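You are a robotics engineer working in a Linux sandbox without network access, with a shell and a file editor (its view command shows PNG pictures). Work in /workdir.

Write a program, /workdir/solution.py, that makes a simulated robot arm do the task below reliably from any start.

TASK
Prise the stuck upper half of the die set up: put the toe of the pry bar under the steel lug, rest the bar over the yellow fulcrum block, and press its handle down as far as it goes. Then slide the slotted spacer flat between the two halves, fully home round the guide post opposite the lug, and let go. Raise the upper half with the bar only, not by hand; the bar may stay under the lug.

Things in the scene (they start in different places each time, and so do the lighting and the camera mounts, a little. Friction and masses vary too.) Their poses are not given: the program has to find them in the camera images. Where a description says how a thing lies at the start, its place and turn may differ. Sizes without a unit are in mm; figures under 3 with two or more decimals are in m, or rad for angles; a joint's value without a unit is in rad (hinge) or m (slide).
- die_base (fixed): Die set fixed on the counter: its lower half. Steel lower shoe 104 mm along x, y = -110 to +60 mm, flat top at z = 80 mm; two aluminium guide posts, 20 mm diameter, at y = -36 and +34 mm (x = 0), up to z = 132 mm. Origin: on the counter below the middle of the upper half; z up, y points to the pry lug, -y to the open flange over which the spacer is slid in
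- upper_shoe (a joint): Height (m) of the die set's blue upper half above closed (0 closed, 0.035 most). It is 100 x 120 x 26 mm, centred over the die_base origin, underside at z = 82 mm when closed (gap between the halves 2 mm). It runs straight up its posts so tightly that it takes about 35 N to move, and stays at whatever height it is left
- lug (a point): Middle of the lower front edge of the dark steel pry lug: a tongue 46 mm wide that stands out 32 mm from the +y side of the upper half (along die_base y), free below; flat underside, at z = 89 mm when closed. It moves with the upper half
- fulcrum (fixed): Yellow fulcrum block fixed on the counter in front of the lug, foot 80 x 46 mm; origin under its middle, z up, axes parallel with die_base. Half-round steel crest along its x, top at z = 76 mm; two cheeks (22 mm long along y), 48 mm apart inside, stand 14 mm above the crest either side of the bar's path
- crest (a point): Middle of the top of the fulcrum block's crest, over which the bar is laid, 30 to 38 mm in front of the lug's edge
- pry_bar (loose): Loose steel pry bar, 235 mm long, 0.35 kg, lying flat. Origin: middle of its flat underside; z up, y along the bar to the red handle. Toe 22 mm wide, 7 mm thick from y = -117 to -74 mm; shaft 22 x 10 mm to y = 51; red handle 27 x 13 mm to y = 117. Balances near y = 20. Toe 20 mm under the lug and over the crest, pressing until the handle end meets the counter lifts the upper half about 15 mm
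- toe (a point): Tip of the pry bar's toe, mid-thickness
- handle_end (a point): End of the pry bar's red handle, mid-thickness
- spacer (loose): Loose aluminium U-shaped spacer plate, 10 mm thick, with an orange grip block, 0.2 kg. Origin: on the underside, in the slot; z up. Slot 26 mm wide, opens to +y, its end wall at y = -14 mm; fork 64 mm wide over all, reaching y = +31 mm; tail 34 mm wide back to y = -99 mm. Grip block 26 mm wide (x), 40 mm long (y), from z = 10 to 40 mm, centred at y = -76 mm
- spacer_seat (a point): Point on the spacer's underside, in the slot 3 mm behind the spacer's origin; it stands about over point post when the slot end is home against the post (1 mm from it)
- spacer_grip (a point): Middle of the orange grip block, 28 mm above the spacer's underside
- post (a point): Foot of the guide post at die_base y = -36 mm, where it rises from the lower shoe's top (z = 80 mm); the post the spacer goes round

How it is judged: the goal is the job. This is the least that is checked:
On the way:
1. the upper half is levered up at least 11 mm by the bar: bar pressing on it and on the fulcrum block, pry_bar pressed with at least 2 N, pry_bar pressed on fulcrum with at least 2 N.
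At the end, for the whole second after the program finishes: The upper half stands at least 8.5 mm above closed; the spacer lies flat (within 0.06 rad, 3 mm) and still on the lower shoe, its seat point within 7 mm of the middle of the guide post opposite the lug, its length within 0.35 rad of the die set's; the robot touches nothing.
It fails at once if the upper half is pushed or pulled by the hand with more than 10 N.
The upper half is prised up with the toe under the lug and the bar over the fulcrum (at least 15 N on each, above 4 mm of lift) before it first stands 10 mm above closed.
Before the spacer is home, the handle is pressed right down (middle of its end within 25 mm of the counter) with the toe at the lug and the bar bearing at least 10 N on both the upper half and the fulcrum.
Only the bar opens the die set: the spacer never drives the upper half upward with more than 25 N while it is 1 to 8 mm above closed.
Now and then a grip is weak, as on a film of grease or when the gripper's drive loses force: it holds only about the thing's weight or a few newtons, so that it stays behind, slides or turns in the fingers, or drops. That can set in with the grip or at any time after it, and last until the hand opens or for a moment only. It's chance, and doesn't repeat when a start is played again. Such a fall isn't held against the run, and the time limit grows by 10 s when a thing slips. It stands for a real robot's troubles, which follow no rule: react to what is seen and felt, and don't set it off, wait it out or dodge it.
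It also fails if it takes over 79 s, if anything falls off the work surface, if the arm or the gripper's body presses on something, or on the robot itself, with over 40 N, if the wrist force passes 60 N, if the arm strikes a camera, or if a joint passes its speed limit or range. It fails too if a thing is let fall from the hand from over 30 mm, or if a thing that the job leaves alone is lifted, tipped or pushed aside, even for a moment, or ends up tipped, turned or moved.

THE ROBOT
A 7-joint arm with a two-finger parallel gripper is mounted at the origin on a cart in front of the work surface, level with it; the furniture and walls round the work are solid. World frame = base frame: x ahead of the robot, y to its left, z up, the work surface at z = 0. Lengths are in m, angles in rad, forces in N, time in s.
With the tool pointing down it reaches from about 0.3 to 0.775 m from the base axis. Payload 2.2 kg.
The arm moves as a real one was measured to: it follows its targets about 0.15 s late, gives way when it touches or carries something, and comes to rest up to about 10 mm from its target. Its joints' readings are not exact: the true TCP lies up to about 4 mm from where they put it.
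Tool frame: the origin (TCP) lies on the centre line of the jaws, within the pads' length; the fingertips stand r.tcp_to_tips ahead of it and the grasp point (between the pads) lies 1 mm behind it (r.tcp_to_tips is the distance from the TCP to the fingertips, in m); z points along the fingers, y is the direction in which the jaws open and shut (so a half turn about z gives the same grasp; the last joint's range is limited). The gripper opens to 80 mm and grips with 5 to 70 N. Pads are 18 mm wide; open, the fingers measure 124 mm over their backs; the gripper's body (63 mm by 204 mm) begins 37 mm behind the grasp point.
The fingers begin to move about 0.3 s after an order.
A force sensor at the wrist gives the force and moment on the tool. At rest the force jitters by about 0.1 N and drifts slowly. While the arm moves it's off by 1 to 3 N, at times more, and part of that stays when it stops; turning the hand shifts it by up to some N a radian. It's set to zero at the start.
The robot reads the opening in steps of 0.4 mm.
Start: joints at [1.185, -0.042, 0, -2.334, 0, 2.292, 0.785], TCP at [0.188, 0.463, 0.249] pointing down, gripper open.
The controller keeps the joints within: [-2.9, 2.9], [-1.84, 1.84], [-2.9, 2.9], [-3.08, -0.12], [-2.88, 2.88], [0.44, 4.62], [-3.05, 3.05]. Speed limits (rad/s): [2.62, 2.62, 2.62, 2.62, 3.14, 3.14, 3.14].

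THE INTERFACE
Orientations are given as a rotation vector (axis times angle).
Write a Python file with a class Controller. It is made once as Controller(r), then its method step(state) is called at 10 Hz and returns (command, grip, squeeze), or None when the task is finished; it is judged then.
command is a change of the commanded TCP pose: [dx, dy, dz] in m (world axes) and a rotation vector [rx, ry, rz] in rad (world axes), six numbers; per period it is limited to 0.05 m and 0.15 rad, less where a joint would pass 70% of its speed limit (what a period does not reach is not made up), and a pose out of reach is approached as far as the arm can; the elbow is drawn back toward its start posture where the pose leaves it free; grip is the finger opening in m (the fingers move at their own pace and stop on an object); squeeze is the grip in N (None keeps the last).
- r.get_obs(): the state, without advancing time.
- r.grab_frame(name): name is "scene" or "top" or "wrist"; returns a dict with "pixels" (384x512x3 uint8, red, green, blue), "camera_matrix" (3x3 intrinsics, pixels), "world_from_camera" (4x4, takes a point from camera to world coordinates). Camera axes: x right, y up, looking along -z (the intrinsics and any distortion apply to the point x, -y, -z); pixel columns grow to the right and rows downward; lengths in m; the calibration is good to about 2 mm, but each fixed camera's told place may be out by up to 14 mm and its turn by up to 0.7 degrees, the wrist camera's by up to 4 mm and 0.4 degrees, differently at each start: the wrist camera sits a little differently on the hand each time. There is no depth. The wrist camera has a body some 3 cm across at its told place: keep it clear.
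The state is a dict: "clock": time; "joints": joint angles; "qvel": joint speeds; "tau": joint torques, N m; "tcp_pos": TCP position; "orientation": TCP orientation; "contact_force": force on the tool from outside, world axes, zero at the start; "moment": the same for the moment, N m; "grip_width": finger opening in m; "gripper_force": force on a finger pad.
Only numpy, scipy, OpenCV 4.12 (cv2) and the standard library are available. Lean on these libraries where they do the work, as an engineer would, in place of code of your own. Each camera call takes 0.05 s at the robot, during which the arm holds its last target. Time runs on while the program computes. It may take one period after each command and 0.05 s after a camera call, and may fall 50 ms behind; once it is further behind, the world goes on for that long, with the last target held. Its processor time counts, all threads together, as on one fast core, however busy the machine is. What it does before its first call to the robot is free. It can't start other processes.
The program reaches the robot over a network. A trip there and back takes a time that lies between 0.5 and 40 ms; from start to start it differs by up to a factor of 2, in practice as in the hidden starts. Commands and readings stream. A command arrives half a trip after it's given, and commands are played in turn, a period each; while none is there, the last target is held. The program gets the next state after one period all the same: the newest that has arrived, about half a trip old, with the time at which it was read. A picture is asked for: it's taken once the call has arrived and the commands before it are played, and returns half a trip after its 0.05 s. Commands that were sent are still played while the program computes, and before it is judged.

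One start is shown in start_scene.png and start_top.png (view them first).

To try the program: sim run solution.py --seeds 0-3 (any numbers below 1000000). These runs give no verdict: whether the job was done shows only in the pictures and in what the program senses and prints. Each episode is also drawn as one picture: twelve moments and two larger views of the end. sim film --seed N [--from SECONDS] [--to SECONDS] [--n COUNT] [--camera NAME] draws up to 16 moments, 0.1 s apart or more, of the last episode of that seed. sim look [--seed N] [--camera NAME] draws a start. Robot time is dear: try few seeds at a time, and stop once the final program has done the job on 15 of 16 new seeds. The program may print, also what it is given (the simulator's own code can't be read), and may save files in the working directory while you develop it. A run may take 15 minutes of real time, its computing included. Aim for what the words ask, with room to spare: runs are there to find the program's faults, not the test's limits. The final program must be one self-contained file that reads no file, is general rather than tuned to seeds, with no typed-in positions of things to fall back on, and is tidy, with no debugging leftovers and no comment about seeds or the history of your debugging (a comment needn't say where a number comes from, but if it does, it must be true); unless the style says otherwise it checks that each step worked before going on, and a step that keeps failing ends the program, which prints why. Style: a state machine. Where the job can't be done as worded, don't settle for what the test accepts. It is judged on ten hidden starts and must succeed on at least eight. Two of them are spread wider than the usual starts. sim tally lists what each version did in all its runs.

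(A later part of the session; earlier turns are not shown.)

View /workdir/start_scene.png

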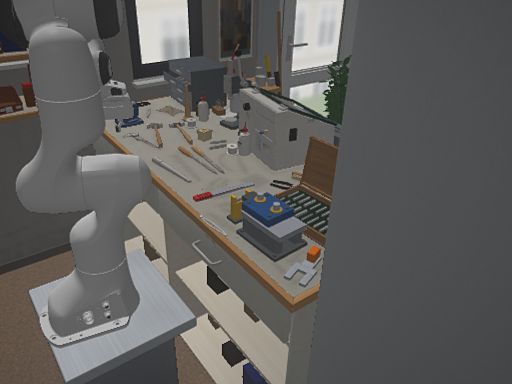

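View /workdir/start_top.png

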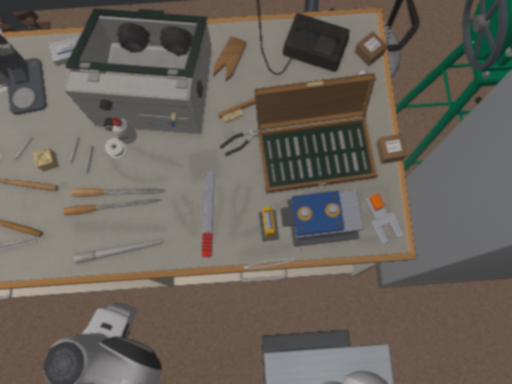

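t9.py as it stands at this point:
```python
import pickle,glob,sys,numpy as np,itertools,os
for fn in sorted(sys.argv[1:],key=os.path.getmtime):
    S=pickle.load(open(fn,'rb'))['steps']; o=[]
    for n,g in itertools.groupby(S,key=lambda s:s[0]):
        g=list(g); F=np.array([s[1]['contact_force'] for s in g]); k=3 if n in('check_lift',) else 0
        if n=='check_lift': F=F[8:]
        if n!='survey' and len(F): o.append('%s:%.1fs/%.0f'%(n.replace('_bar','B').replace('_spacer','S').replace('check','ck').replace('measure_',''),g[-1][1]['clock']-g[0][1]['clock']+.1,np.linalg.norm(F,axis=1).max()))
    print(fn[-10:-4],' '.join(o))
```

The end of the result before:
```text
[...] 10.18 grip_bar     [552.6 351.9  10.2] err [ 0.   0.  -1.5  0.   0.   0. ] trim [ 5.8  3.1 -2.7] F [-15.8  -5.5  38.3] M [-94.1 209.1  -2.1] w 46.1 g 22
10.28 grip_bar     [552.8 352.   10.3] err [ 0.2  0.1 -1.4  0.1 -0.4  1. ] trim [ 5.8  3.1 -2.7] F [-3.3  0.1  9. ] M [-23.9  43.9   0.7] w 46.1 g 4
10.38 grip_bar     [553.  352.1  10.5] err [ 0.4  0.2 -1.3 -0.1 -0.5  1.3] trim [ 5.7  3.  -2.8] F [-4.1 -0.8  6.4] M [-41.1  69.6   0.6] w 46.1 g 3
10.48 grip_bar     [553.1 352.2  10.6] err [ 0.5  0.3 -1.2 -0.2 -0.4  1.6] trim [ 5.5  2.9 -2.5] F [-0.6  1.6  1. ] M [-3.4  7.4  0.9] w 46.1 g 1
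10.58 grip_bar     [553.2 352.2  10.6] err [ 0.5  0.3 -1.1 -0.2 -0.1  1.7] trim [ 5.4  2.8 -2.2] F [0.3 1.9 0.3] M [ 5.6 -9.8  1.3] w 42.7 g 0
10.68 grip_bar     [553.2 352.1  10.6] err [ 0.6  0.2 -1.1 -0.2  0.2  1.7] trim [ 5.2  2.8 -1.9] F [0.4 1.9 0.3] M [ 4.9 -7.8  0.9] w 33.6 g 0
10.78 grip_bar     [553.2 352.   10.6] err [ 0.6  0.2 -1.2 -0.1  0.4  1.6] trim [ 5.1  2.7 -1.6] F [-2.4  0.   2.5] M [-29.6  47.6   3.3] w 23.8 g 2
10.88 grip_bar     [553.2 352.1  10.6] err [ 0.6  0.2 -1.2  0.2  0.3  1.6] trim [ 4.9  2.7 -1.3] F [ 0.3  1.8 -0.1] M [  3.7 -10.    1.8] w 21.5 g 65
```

```bash
cd /workdir && cat -n solution.py | sed -n '1000,$p'; python3 t9.py $(ls -t d/r*.pkl | head -24); python3 -m pyflakes solution.py; sim tally | tail -30
```

```text
  1000	                loads.append(load)
  1001	            ahead = arm.actual[2] - 4 * MM
  1002	            arm.reference[:2] = [np.interp(ahead, arc[:, 2], arc[:, k]) for k in (0, 1)]
  1003	            arm.reference[2] -= (0.035 if height > 0.006 and load < 30 else 0.022) * PERIOD
  1004	            yield
  1005	        arm.stop()
  1006	        yield from arm.settle(periods=3)
  1007	        arm.corrected[2] = 1
  1008	        bar.pose = lane @ bar_on_crest(overhang, bottom)
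  1009	        if height > 0.008:
  1010	            raise Setback(f"the handle stopped {height / MM:.0f} mm short of the counter", "check_lift")
  1011	        if not loads or np.median(loads) < 3:
  1012	            raise Setback("the handle went down without load", "check_lift")
  1013	        self.pressed_down = True
  1014	        return "check_lift"
  1015	
  1016	    def check_lift(self):
  1017	        """Measure how far the upper half has risen, with the hand turned across the die."""
  1018	        self.arm.opening = 0.08
  1019	        view = yield from self.view_from(apply(self.die, (0, -0.008, 0.215)), yaw_of(self.die))
  1020	        upper = self.see_upper_half(view, self.die @ shift(z=0.016))
  1021	        self.lift = max(0.0, upper[2, 3] - self.die[2, 3])
  1022	        self.die_seen_from["across"] = shift(z=-self.lift) @ upper
  1023	        if self.lift < LEAST_LIFT or not self.pressed_down:
  1024	            raise Setback(f"the upper half is up {self.lift / MM:.1f} mm and needs prising again", "find_bar")
  1025	        self.part = self.spacer
  1026	        return "find_spacer"
  1027	
  1028	    # ---- the spacer
  1029	
  1030	    def find_spacer(self):
  1031	        """Measure the spacer with the hand turned as it will grip."""
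  1032	        spacer = self.spacer
  1033	        side, spacer.grasp = self.spacer_grasp()
  1034	        for _ in range(2):
  1035	            yaw = yaw_of(spacer.pose @ spacer.grasp)
  1036	            point = apply(spacer.pose, (0, -0.05, 0)) + 0.01 * pose(yaw=yaw)[:3, 0]
  1037	            point[2] = max(point[2] + 0.12, 0.17)
  1038	            yield from self.locate(spacer, point, yaw)
  1039	            side, spacer.grasp = self.spacer_grasp()
  1040	            if abs(wrap(yaw_of(spacer.pose @ spacer.grasp) - yaw)) < 0.5:
  1041	                break
  1042	        self.die = self.die_seen_from[side]
  1043	        return "check_spacer" if self.seat_error() < 3 * MM else "grip_spacer"
  1044	
  1045	    def spacer_grasp(self):
  1046	        """The grasp of the grip block that suits the room both here and at the post.
  1047	
  1048	        Beyond the spacer nothing is known to be free, so the hand is kept near the die set.
  1049	        """
  1050	        def merit(option):
  1051	            side, y, lean, tool = option
  1052	            room = min(self.clearance(self.spacer.pose @ tool), 0.015)
  1053	            cramped_at_post = max(0.008 - self.clearance(self.die @ SPACER_HOME @ tool, BODY), 0)
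  1054	            outreach = -self.in_die(self.spacer.pose @ tool, BODY)[:, 1].min()
  1055	            slant = tilt_of(self.spacer.pose @ tool @ POINT_DOWN)
  1056	            return (room - 2 * cramped_at_post - 0.12 * outreach - 0.015 * abs(lean) - 0.15 * abs(y)
  1057	                    - 0.1 * max(slant - 0.36, 0) + 2 * MM * (side == "along"))
  1058	
  1059	        sides = (("along", np.pi / 2, (0, -0.008, 0.008)), ("across", 0.0, (0,)))
  1060	        options = [(side, y, lean, grasp(SPACER_GRIP[1] + y, SPACER_GRIP[2], yaw, lean))
  1061	                   for side, yaw, offsets in sides for y in offsets for lean in (0, 0.2, -0.2, 0.35, -0.35, -0.45)]
  1062	        side, _, _, tool = max(options, key=merit)
  1063	        return side, tool
  1064	
  1065	    def block_width(self):
  1066	        """The size of the grip block between the jaws."""
  1067	        block = SPACER[0]
  1068	        return np.abs(self.spacer.grasp[:3, 1]) @ (block.hi - block.lo)
  1069	
  1070	    def grip_spacer(self):
  1071	        arm, spacer = self.arm, self.spacer
  1072	        target = spacer.pose @ spacer.grasp
  1073	        arm.opening = self.block_width() + (0.024 if self.height_of(target) < 0.06 else 0.014)
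  1074	        yield from arm.move(shift(z=max(0.13 - target[2, 3], 0.045)) @ target)
  1075	        yield from arm.move(shift(z=0.028) @ target, 0.15)
  1076	        yield from arm.settle(1.5 * MM, 5)
  1077	        if (yield from arm.feel(target, 0.05, 7.0)):
  1078	            raise Setback("the hand met something on its way down to the spacer", "let_go")
  1079	        yield from arm.settle(1.5 * MM, 3)
  1080	        yield from self.close_on(spacer, self.block_width())
  1081	        return "carry_spacer"
  1082	
  1083	    def carry_spacer(self):
  1084	        """Lift the spacer just above the flange and turn its slot to the post."""
  1085	        arm, spacer = self.arm, self.spacer
  1086	        goal = self.holding(spacer, self.die @ SPACER_CLEAR)
  1087	        yield from self.draw_out(spacer)
  1088	        yield from arm.rise_to(goal[2, 3], 0.15)
  1089	        self.check_hold(spacer)
  1090	        yield from arm.move(goal, 0.15)
  1091	        yield from arm.settle()
  1092	        self.check_hold(spacer)
  1093	        return "slide_spacer"
  1094	
  1095	    def slide_spacer(self):
  1096	        """Slide the spacer in at mid-gap, settling it on the flange as it nears home."""
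  1097	        arm, spacer = self.arm, self.spacer
  1098	        hover = np.clip(0.55 * (self.lift + CLOSED_GAP - SPACER_THICKNESS), 2 * MM, 6 * MM)
  1099	        start = self.die @ shift(0, -0.102, FLANGE_TOP + hover)
  1100	        yield from arm.move(self.holding(spacer, start), 0.06)
  1101	        yield from arm.settle(periods=3)
  1102	        axes, zero = self.die[:3, :3], arm.force
  1103	        patience = 15
  1104	        for _ in range(90):
  1105	            spacer.pose = arm.tool @ spacer.in_hand
  1106	            off_line, to_go, _ = SPACER_HOME[:3, 3] - self.in_die(spacer.pose, (0, 0, 0))
  1107	            push = (arm.force - zero) @ axes
  1108	            if push[1] < (-5.5 if to_go < 5 * MM else -13) or to_go < -6 * MM:
  1109	                break
  1110	            # Yield to the post and the flange rather than fight them.
  1111	            step = 0.2 * MM * (push - np.clip(push, -3, 3))
  1112	            arm.corrected[2] = push[2] < 2.5
  1113	            if to_go > FORK_MEETS_POST:
  1114	                waiting = to_go < FORK_MEETS_POST + 0.014 and abs(off_line) > 1.5 * MM and patience > 0
  1115	                patience -= waiting
  1116	                step[1] = (0.004 if waiting else 0.02) * PERIOD
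  1117	            else:
  1118	                step[1] = (0.035 if to_go > 0.022 and push[1] > -5 else 0.015) * PERIOD
  1119	            if to_go < 0.03 and hover > MM and push[2] < 2.5:
  1120	                hover -= 0.6 * MM
  1121	                step[2] -= 0.6 * MM
  1122	            arm.reference[:3] += axes @ step
  1123	            yield
  1124	        arm.stop()
  1125	        arm.corrected[:] = 1
  1126	        if to_go > 5 * MM:
  1127	            raise Setback(f"the spacer stuck {to_go / MM:.0f} mm short of home", "carry_spacer")
  1128	        # Ease off the post, and open no further than a finger next to the upper half has room for.
  1129	        arm.trim[:3] -= 3 * MM * axes[:, 1]
  1130	        yield from arm.set_fingers(0.046)
  1131	        return "check_spacer"
  1132	
  1133	    def seat_error(self):
  1134	        """Distance of the spacer's seat from the post; infinite unless it lies flat and in line."""
  1135	        local = inv(self.die) @ self.spacer.pose
  1136	        error = apply(local, SEAT) - POST
  1137	        if abs(error[2]) > 6 * MM or tilt_of(local) > 0.08 or abs(yaw_of(local)) > 0.2:
  1138	            return np.inf
  1139	        return np.hypot(*error[:2])
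  1140	
  1141	    def check_spacer(self):
  1142	        """Stand clear and see that the spacer is home."""
  1143	        arm, spacer = self.arm, self.spacer
  1144	        yield from arm.rise_to(arm.reference[2] + 0.018, 0.04)
  1145	        yield from arm.rise_to(0.165, 0.12)
  1146	        arm.opening = 0.08
  1147	        view = yield from self.view_from(apply(self.die, (0, -0.085, 0.21)), arm.reference[3], self.fixtures())
  1148	        if not self.see(spacer, view) or self.seat_error() > 4.5 * MM:
  1149	            raise Setback("the spacer is not home", "find_spacer")
  1150	        return None
  1151	
  1152	    # ---- recovery
  1153	
  1154	    def put_back(self):
  1155	        """Set a badly held part down where it came from, to take it afresh."""
  1156	        arm, part = self.arm, self.part
  1157	        spot = part.free_spot
  1158	        part.pose = spot @ part.in_hand
  1159	        yield from self.draw_out(part)
  1160	        yield from arm.rise_to(self.die[2, 3] + 0.125)
  1161	        yield from arm.move(shift(z=max(arm.reference[2] - spot[2, 3], 0)) @ spot, 0.15)
  1162	        arm.squeeze = 15.0
  1163	        yield from arm.feel(spot, 0.07, 12.0)
  1164	        return "let_go"
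  1165	
  1166	    def tip_bar(self):
  1167	        """Push a bar that lies on its side over, with the closed fingertips at its handle."""
  1168	        arm, bar = self.arm, self.bar
  1169	        handle, up_side = apply(bar.pose, (0, PRESS_POINT, HANDLE_THICKNESS / 2)), bar.pose[:3, 2]
  1170	        heading = np.arctan2(-up_side[1], -up_side[0])
  1171	        lane = pose((*handle[:2], self.die[2, 3] + 0.019 + self.robot.tcp_to_tips), heading)
  1172	        start, end = max(([lane @ pose((x, 0, 0), k * np.pi / 2) @ POINT_DOWN for x in (-0.03, 0.012)]
  1173	                          for k in (0, 2, 1, 3)), key=lambda tools: min(0.02, *map(self.room_for, tools)))
  1174	        bar.pose = pose((*bar.pose[:2, 3], self.die[2, 3]), np.arctan2(-bar.pose[0, 1], bar.pose[1, 1]))
  1175	        arm.opening = 0.0
  1176	        yield from arm.move(shift(z=0.09) @ start)
  1177	        yield from arm.move(start, 0.1)
  1178	        yield from arm.settle(2 * MM, 5)
  1179	        yield from arm.feel(end, 0.08, 12.0)
  1180	        yield from arm.settle()
  1181	        yield from arm.rise_to(0.1)
  1182	        arm.opening = 0.08
  1183	        return "find_bar"
  1184	
  1185	    def let_go(self):
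  1186	        """Open the hand, rise, and look for the part in hand again."""
  1187	        arm = self.arm
  1188	        yield from arm.set_fingers(np.clip(arm.width + 6 * MM, 0.046, 0.08))
  1189	        yield from arm.rise_to(0.17)
  1190	        arm.opening = 0.08
  1191	        return f"find_{self.part.name}"
147535 die:3.3s/3 findB:2.9s/3 shiftB:5.9s/13 findB:2.8s/4 gripB:3.7s/12 carryB:3.9s/6 seatB:4.8s/7 ck_seat:1.6s/2 press:4.7s/30 ck_lift:3.5s/3 findS:2.9s/3 gripS:4.0s/2 carryS:4.0s/5 slideS:5.2s/7 ckS:2.6s/2
148153 
148189 die:3.4s/4 findB:2.4s/4 gripB:3.8s/11 carryB:3.4s/5 seatB:4.9s/8 ck_seat:1.6s/2 press:4.6s/30 ck_lift:3.5s/3 findS:2.1s/3 gripS:3.9s/2 carryS:3.3s/4 slideS:5.3s/8 ckS:2.6s/2
148186 die:3.5s/4 findB:2.4s/2 gripB:3.8s/16 carryB:2.7s/6 seatB:4.8s/4 ck_seat:2.0s/2 press:4.6s/29 ck_lift:3.5s/4 findS:3.1s/2 gripS:3.9s/3 carryS:3.1s/4 slideS:5.3s/6 ckS:2.5s/3
148215 die:3.5s/2 findB:2.1s/3 gripB:3.8s/19 carryB:2.8s/17 seatB:4.7s/4 ck_seat:1.6s/2 press:4.4s/32 ck_lift:3.5s/3 findS:2.7s/3 gripS:3.9s/3 carryS:3.9s/4 slideS:5.3s/12 ckS:2.6s/3
148263 die:3.2s/4 findB:2.9s/3 shiftB:6.2s/12 findB:2.9s/3 gripB:3.8s/9 carryB:3.8s/5 seatB:4.9s/8 ck_seat:1.6s/2 press:4.7s/28 ck_lift:3.5s/3 findS:2.6s/3 gripS:3.9s/2 carryS:3.8s/3 slideS:5.3s/8 ckS:2.5s/2
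148580 die:3.4s/4 findB:2.4s/4 gripB:3.8s/15 carryB:0.7s/5 let_go:2.1s/6 findB:1.3s/2 gripB:3.8s/11 carryB:3.4s/6 seatB:4.7s/9 ck_seat:1.5s/2 press:4.8s/29 ck_lift:3.5s/3 findS:2.5s/4 gripS:3.9s/4 carryS:3.5s/5 slideS:5.2s/10 ckS:2.6s/3
152093 die:3.3s/3 findB:2.1s/3 shiftB:6.8s/11 findB:3.4s/2 gripB:3.8s/10 carryB:3.0s/5 seatB:4.8s/4 ck_seat:1.7s/2 press:4.8s/29 ck_lift:3.5s/2 findS:2.3s/3 gripS:3.9s/2 carryS:4.0s/4 slideS:5.1s/10 ckS:2.6s/2
152086 die:3.2s/2 findB:2.3s/3 shiftB:6.0s/14 findB:2.8s/3 gripB:3.8s/18 carryB:2.7s/7 seatB:4.8s/7 ck_seat:2.0s/2 press:4.5s/28 ck_lift:3.5s/2 findS:2.6s/2 gripS:3.9s/7 carryS:4.8s/7 slideS:5.7s/11 ckS:2.6s/3
152089 die:3.2s/3 findB:2.3s/2 gripB:3.8s/9 carryB:3.2s/5 seatB:4.9s/8 ck_seat:2.0s/1 press:4.7s/28 ck_lift:3.5s/3 findS:1.8s/4 gripS:3.9s/2 carryS:1.2s/4 put_back:2.5s/3 let_go:1.7s/3 findS:1.1s/1 gripS:3.9s/2 carryS:3.1s/4 slideS:5.2s/8 ckS:2.6s/3
152433 die:3.0s/3 findB:2.2s/4 shiftB:6.0s/11 findB:2.7s/4 gripB:3.8s/12 carryB:3.3s/7 seatB:4.8s/6 ck_seat:2.0s/3 press:4.7s/29 ck_lift:3.5s/6 findS:2.4s/6 gripS:3.9s/5 carryS:4.4s/5 slideS:5.5s/11 ckS:2.6s/2
335527 die:3.4s/3 findB:2.1s/3 gripB:3.8s/12 carryB:2.4s/5 seatB:4.7s/4 ck_seat:2.0s/3 press:4.6s/28 ck_lift:3.5s/7 findS:2.6s/3 gripS:3.9s/3 carryS:3.7s/3 slideS:5.1s/8 ckS:2.5s/3
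335529 die:3.4s/3 findB:3.2s/3 shiftB:6.0s/9 findB:2.7s/4 gripB:3.8s/11 carryB:4.3s/6 seatB:3.3s/4 let_go:1.8s/2 findB:1.5s/2 gripB:4.5s/2 carryB:3.1s/5 seatB:4.8s/4 ck_seat:1.6s/2 findB:2.1s/2 gripB:3.7s/2 carryB:2.7s/9 seatB:4.8s/6 ck_seat:1.6s/3 press:4.7s/28 ck_lift:3.5s/3 findS:2.3s/3 gripS:3.2s/3
334806 die:3.1s/3 findB:2.7s/3 shiftB:6.6s/9 findB:2.6s/3 gripB:3.8s/10 carryB:3.3s/5 let_go:1.7s/1 findB:1.3s/2 gripB:4.0s/2 let_go:1.8s/43 findB:3.2s/2 gripB:3.9s/13 carryB:1.0s/7 put_back:2.5s/5 let_go:2.0s/18 findB:1.1s/3 gripB:3.9s/14 carryB:2.6s/6 seatB:4.9s/8 ck_seat:2.0s/2 press:4.8s/31 ck_lift:3.5s/2 findS:2.2s/5 gripS:3.9s/3 carryS:3.2s/4 slideS:5.2s/9 ckS:2.6s/3
334299 die:3.1s/3 findB:2.2s/3 shiftB:6.0s/11 findB:2.8s/3 gripB:3.8s/11 carryB:2.9s/5 seatB:4.7s/8 ck_seat:2.0s/2 press:4.6s/28 ck_lift:3.5s/3 findS:2.2s/4 gripS:3.9s/3 carryS:3.1s/5 let_go:1.7s/2 findS:31.8s/4
678167 die:3.9s/3 findB:3.3s/3 gripB:3.7s/42 carryB:4.3s/6 seatB:4.9s/7 ck_seat:1.6s/2 press:5.2s/30 ck_lift:3.5s/3 findS:2.6s/3 gripS:3.9s/3 carryS:3.7s/5 slideS:5.2s/7 ckS:2.6s/2
675832 die:3.0s/3 findB:2.2s/3 shiftB:6.0s/11 findB:2.8s/3 gripB:3.8s/12 carryB:2.9s/6 seatB:4.8s/8 ck_seat:2.0s/2 press:5.2s/29 ck_lift:3.5s/4 findS:2.2s/3 gripS:3.9s/3 carryS:3.1s/5 let_go:1.7s/3 findS:2.4s/3 gripS:5.6s/2 carryS:4.2s/4 slideS:5.3s/6 ckS:3.4s/2
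675956 die:3.5s/3 findB:3.2s/3 shiftB:6.0s/9 findB:2.7s/3 gripB:3.8s/11 carryB:4.3s/5 seatB:3.3s/5 let_go:1.8s/2 findB:1.4s/2 gripB:3.7s/2 carryB:2.8s/10 seatB:4.9s/8 ck_seat:2.0s/2 press:4.6s/29 ck_lift:3.5s/3 findS:2.3s/4 gripS:3.9s/3 carryS:1.1s/4 put_back:1.6s/3 let_go:1.7s/2 findS:1.3s/3 gripS:4.2s/3 carryS:4.5s/4 slideS:5.2s/9 ckS:2.6s/3
676540 die:3.3s/4 findB:2.7s/2 shiftB:6.7s/8 findB:2.6s/4 gripB:3.8s/11 carryB:0.7s/2 let_go:2.1s/6 findB:1.1s/2 gripB:3.9s/13 carryB:2.7s/5 let_go:1.7s/2 findB:1.2s/2 gripB:4.4s/10 carryB:3.1s/6 seatB:2.6s/8 put_back:4.4s/21 let_go:2.0s/4 findB:1.4s/2 gripB:3.9s/9 carryB:3.1s/6 seatB:2.6s/4 put_back:3.4s/5 let_go:2.0s/3 findB:1.3s/2 gripB:3.8s/11 carryB:3.2s/5 seatB:2.7s/7 put_back:5.2s/24 let_go:2.0s/4 findB:1.3s/2 gripB:3.8s/11 carryB:3.2s/5 seatB:2.8s/10
793645 die:3.3s/4 findB:2.5s/3 gripB:3.8s/14 carryB:2.9s/5 let_go:1.7s/2 findB:0.8s/2 gripB:4.3s/3 carryB:2.6s/5 seatB:5.2s/13 ck_seat:2.1s/2 press:4.6s/30 ck_lift:3.5s/5 findS:2.3s/3 gripS:3.9s/3 carryS:3.5s/3 slideS:5.4s/11 ckS:2.6s/2
795904 die:3.1s/3 findB:2.0s/4 gripB:3.8s/12 carryB:0.6s/4 let_go:2.2s/7 findB:1.1s/2 gripB:3.8s/12 carryB:3.0s/7 let_go:1.7s/2 findB:1.3s/2 gripB:3.8s/12 carryB:2.2s/5 seatB:5.0s/13 ck_seat:2.0s/3 press:4.7s/32 ck_lift:3.5s/4 findS:2.7s/5 gripS:3.9s/2 carryS:3.9s/4 slideS:5.4s/9 ckS:2.6s/3
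792722 die:3.5s/3 findB:2.7s/2 shiftB:6.7s/8 findB:2.6s/3 gripB:3.9s/11 carryB:3.3s/5 let_go:1.7s/2 findB:1.3s/2 tipB:5.9s/5 findB:3.0s/3 gripB:3.9s/14 carryB:2.5s/6 seatB:5.1s/12 ck_seat:2.0s/2 press:4.5s/31 ck_lift:3.5s/3 findS:2.2s/3 gripS:3.9s/2 carryS:3.4s/4 slideS:5.5s/12 ckS:2.5s/3
793660 die:3.2s/3 findB:2.0s/5 shiftB:6.5s/13 findB:3.3s/3 gripB:3.7s/30 carryB:3.0s/7 seatB:4.9s/6 ck_seat:2.0s/1 press:4.7s/28 ck_lift:3.5s/3 findS:2.6s/3 gripS:5.4s/3 carryS:4.5s/4 slideS:1.6s/2 let_go:1.7s/3 findS:3.4s/2 gripS:8.3s/2 carryS:4.8s/4 slideS:5.6s/9 ckS:3.4s/3
877337 die:3.3s/3 findB:2.7s/2 shiftB:6.7s/8 findB:2.6s/3 gripB:3.8s/12 carryB:3.3s/6 let_go:1.7s/2 findB:1.3s/2 tipB:6.6s/3 findB:2.9s/3 tipB:5.9s/3 findB:2.9s/3 gripB:3.8s/11 carryB:2.9s/6 seatB:7.0s/15 ck_seat:2.0s/3 press:5.6s/30 ck_lift:3.5s/5 findS:2.2s/5 gripS:3.8s/2
versions 1-10: 25 runs
version 11, dev_301.py: 1 runs, on seeds 301; peak wrist force 30 N, highest fall 14 mm
version 12, dev_300.py: 1 runs, on seeds 300; peak wrist force 38 N, highest fall 59 mm
version 13, dev_302.py: 1 runs, on seeds 302; peak wrist force 30 N, highest fall 8 mm
version 14, dev_304.py: 1 runs, on seeds 304; peak wrist force 33 N, highest fall 0 mm
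version 15, dev_302.py: 1 runs, on seeds 302; peak wrist force 31 N, highest fall 8 mm
version 16, dev_301.py: 1 runs, on seeds 301; peak wrist force 31 N, highest fall 4 mm
version 17, dev_300.py: 1 runs, on seeds 300; peak wrist force 26 N, highest fall 69 mm
version 18, dev_305.py: 1 runs, on seeds 305; peak wrist force 31 N, highest fall 26 mm
version 19, dev_306.py: 1 runs, on seeds 306; peak wrist force 34 N, highest fall 18 mm
version 20, dev_300.py: 1 runs, on seeds 300; peak wrist force 27 N, highest fall 68 mm
version 21, dev_307.py: 1 runs, on seeds 307; peak wrist force 30 N, highest fall 3 mm
version 22, dev_300.py: 1 runs, on seeds 300; peak wrist force 32 N, highest fall 66 mm
The program as it stands hasn't run.
```

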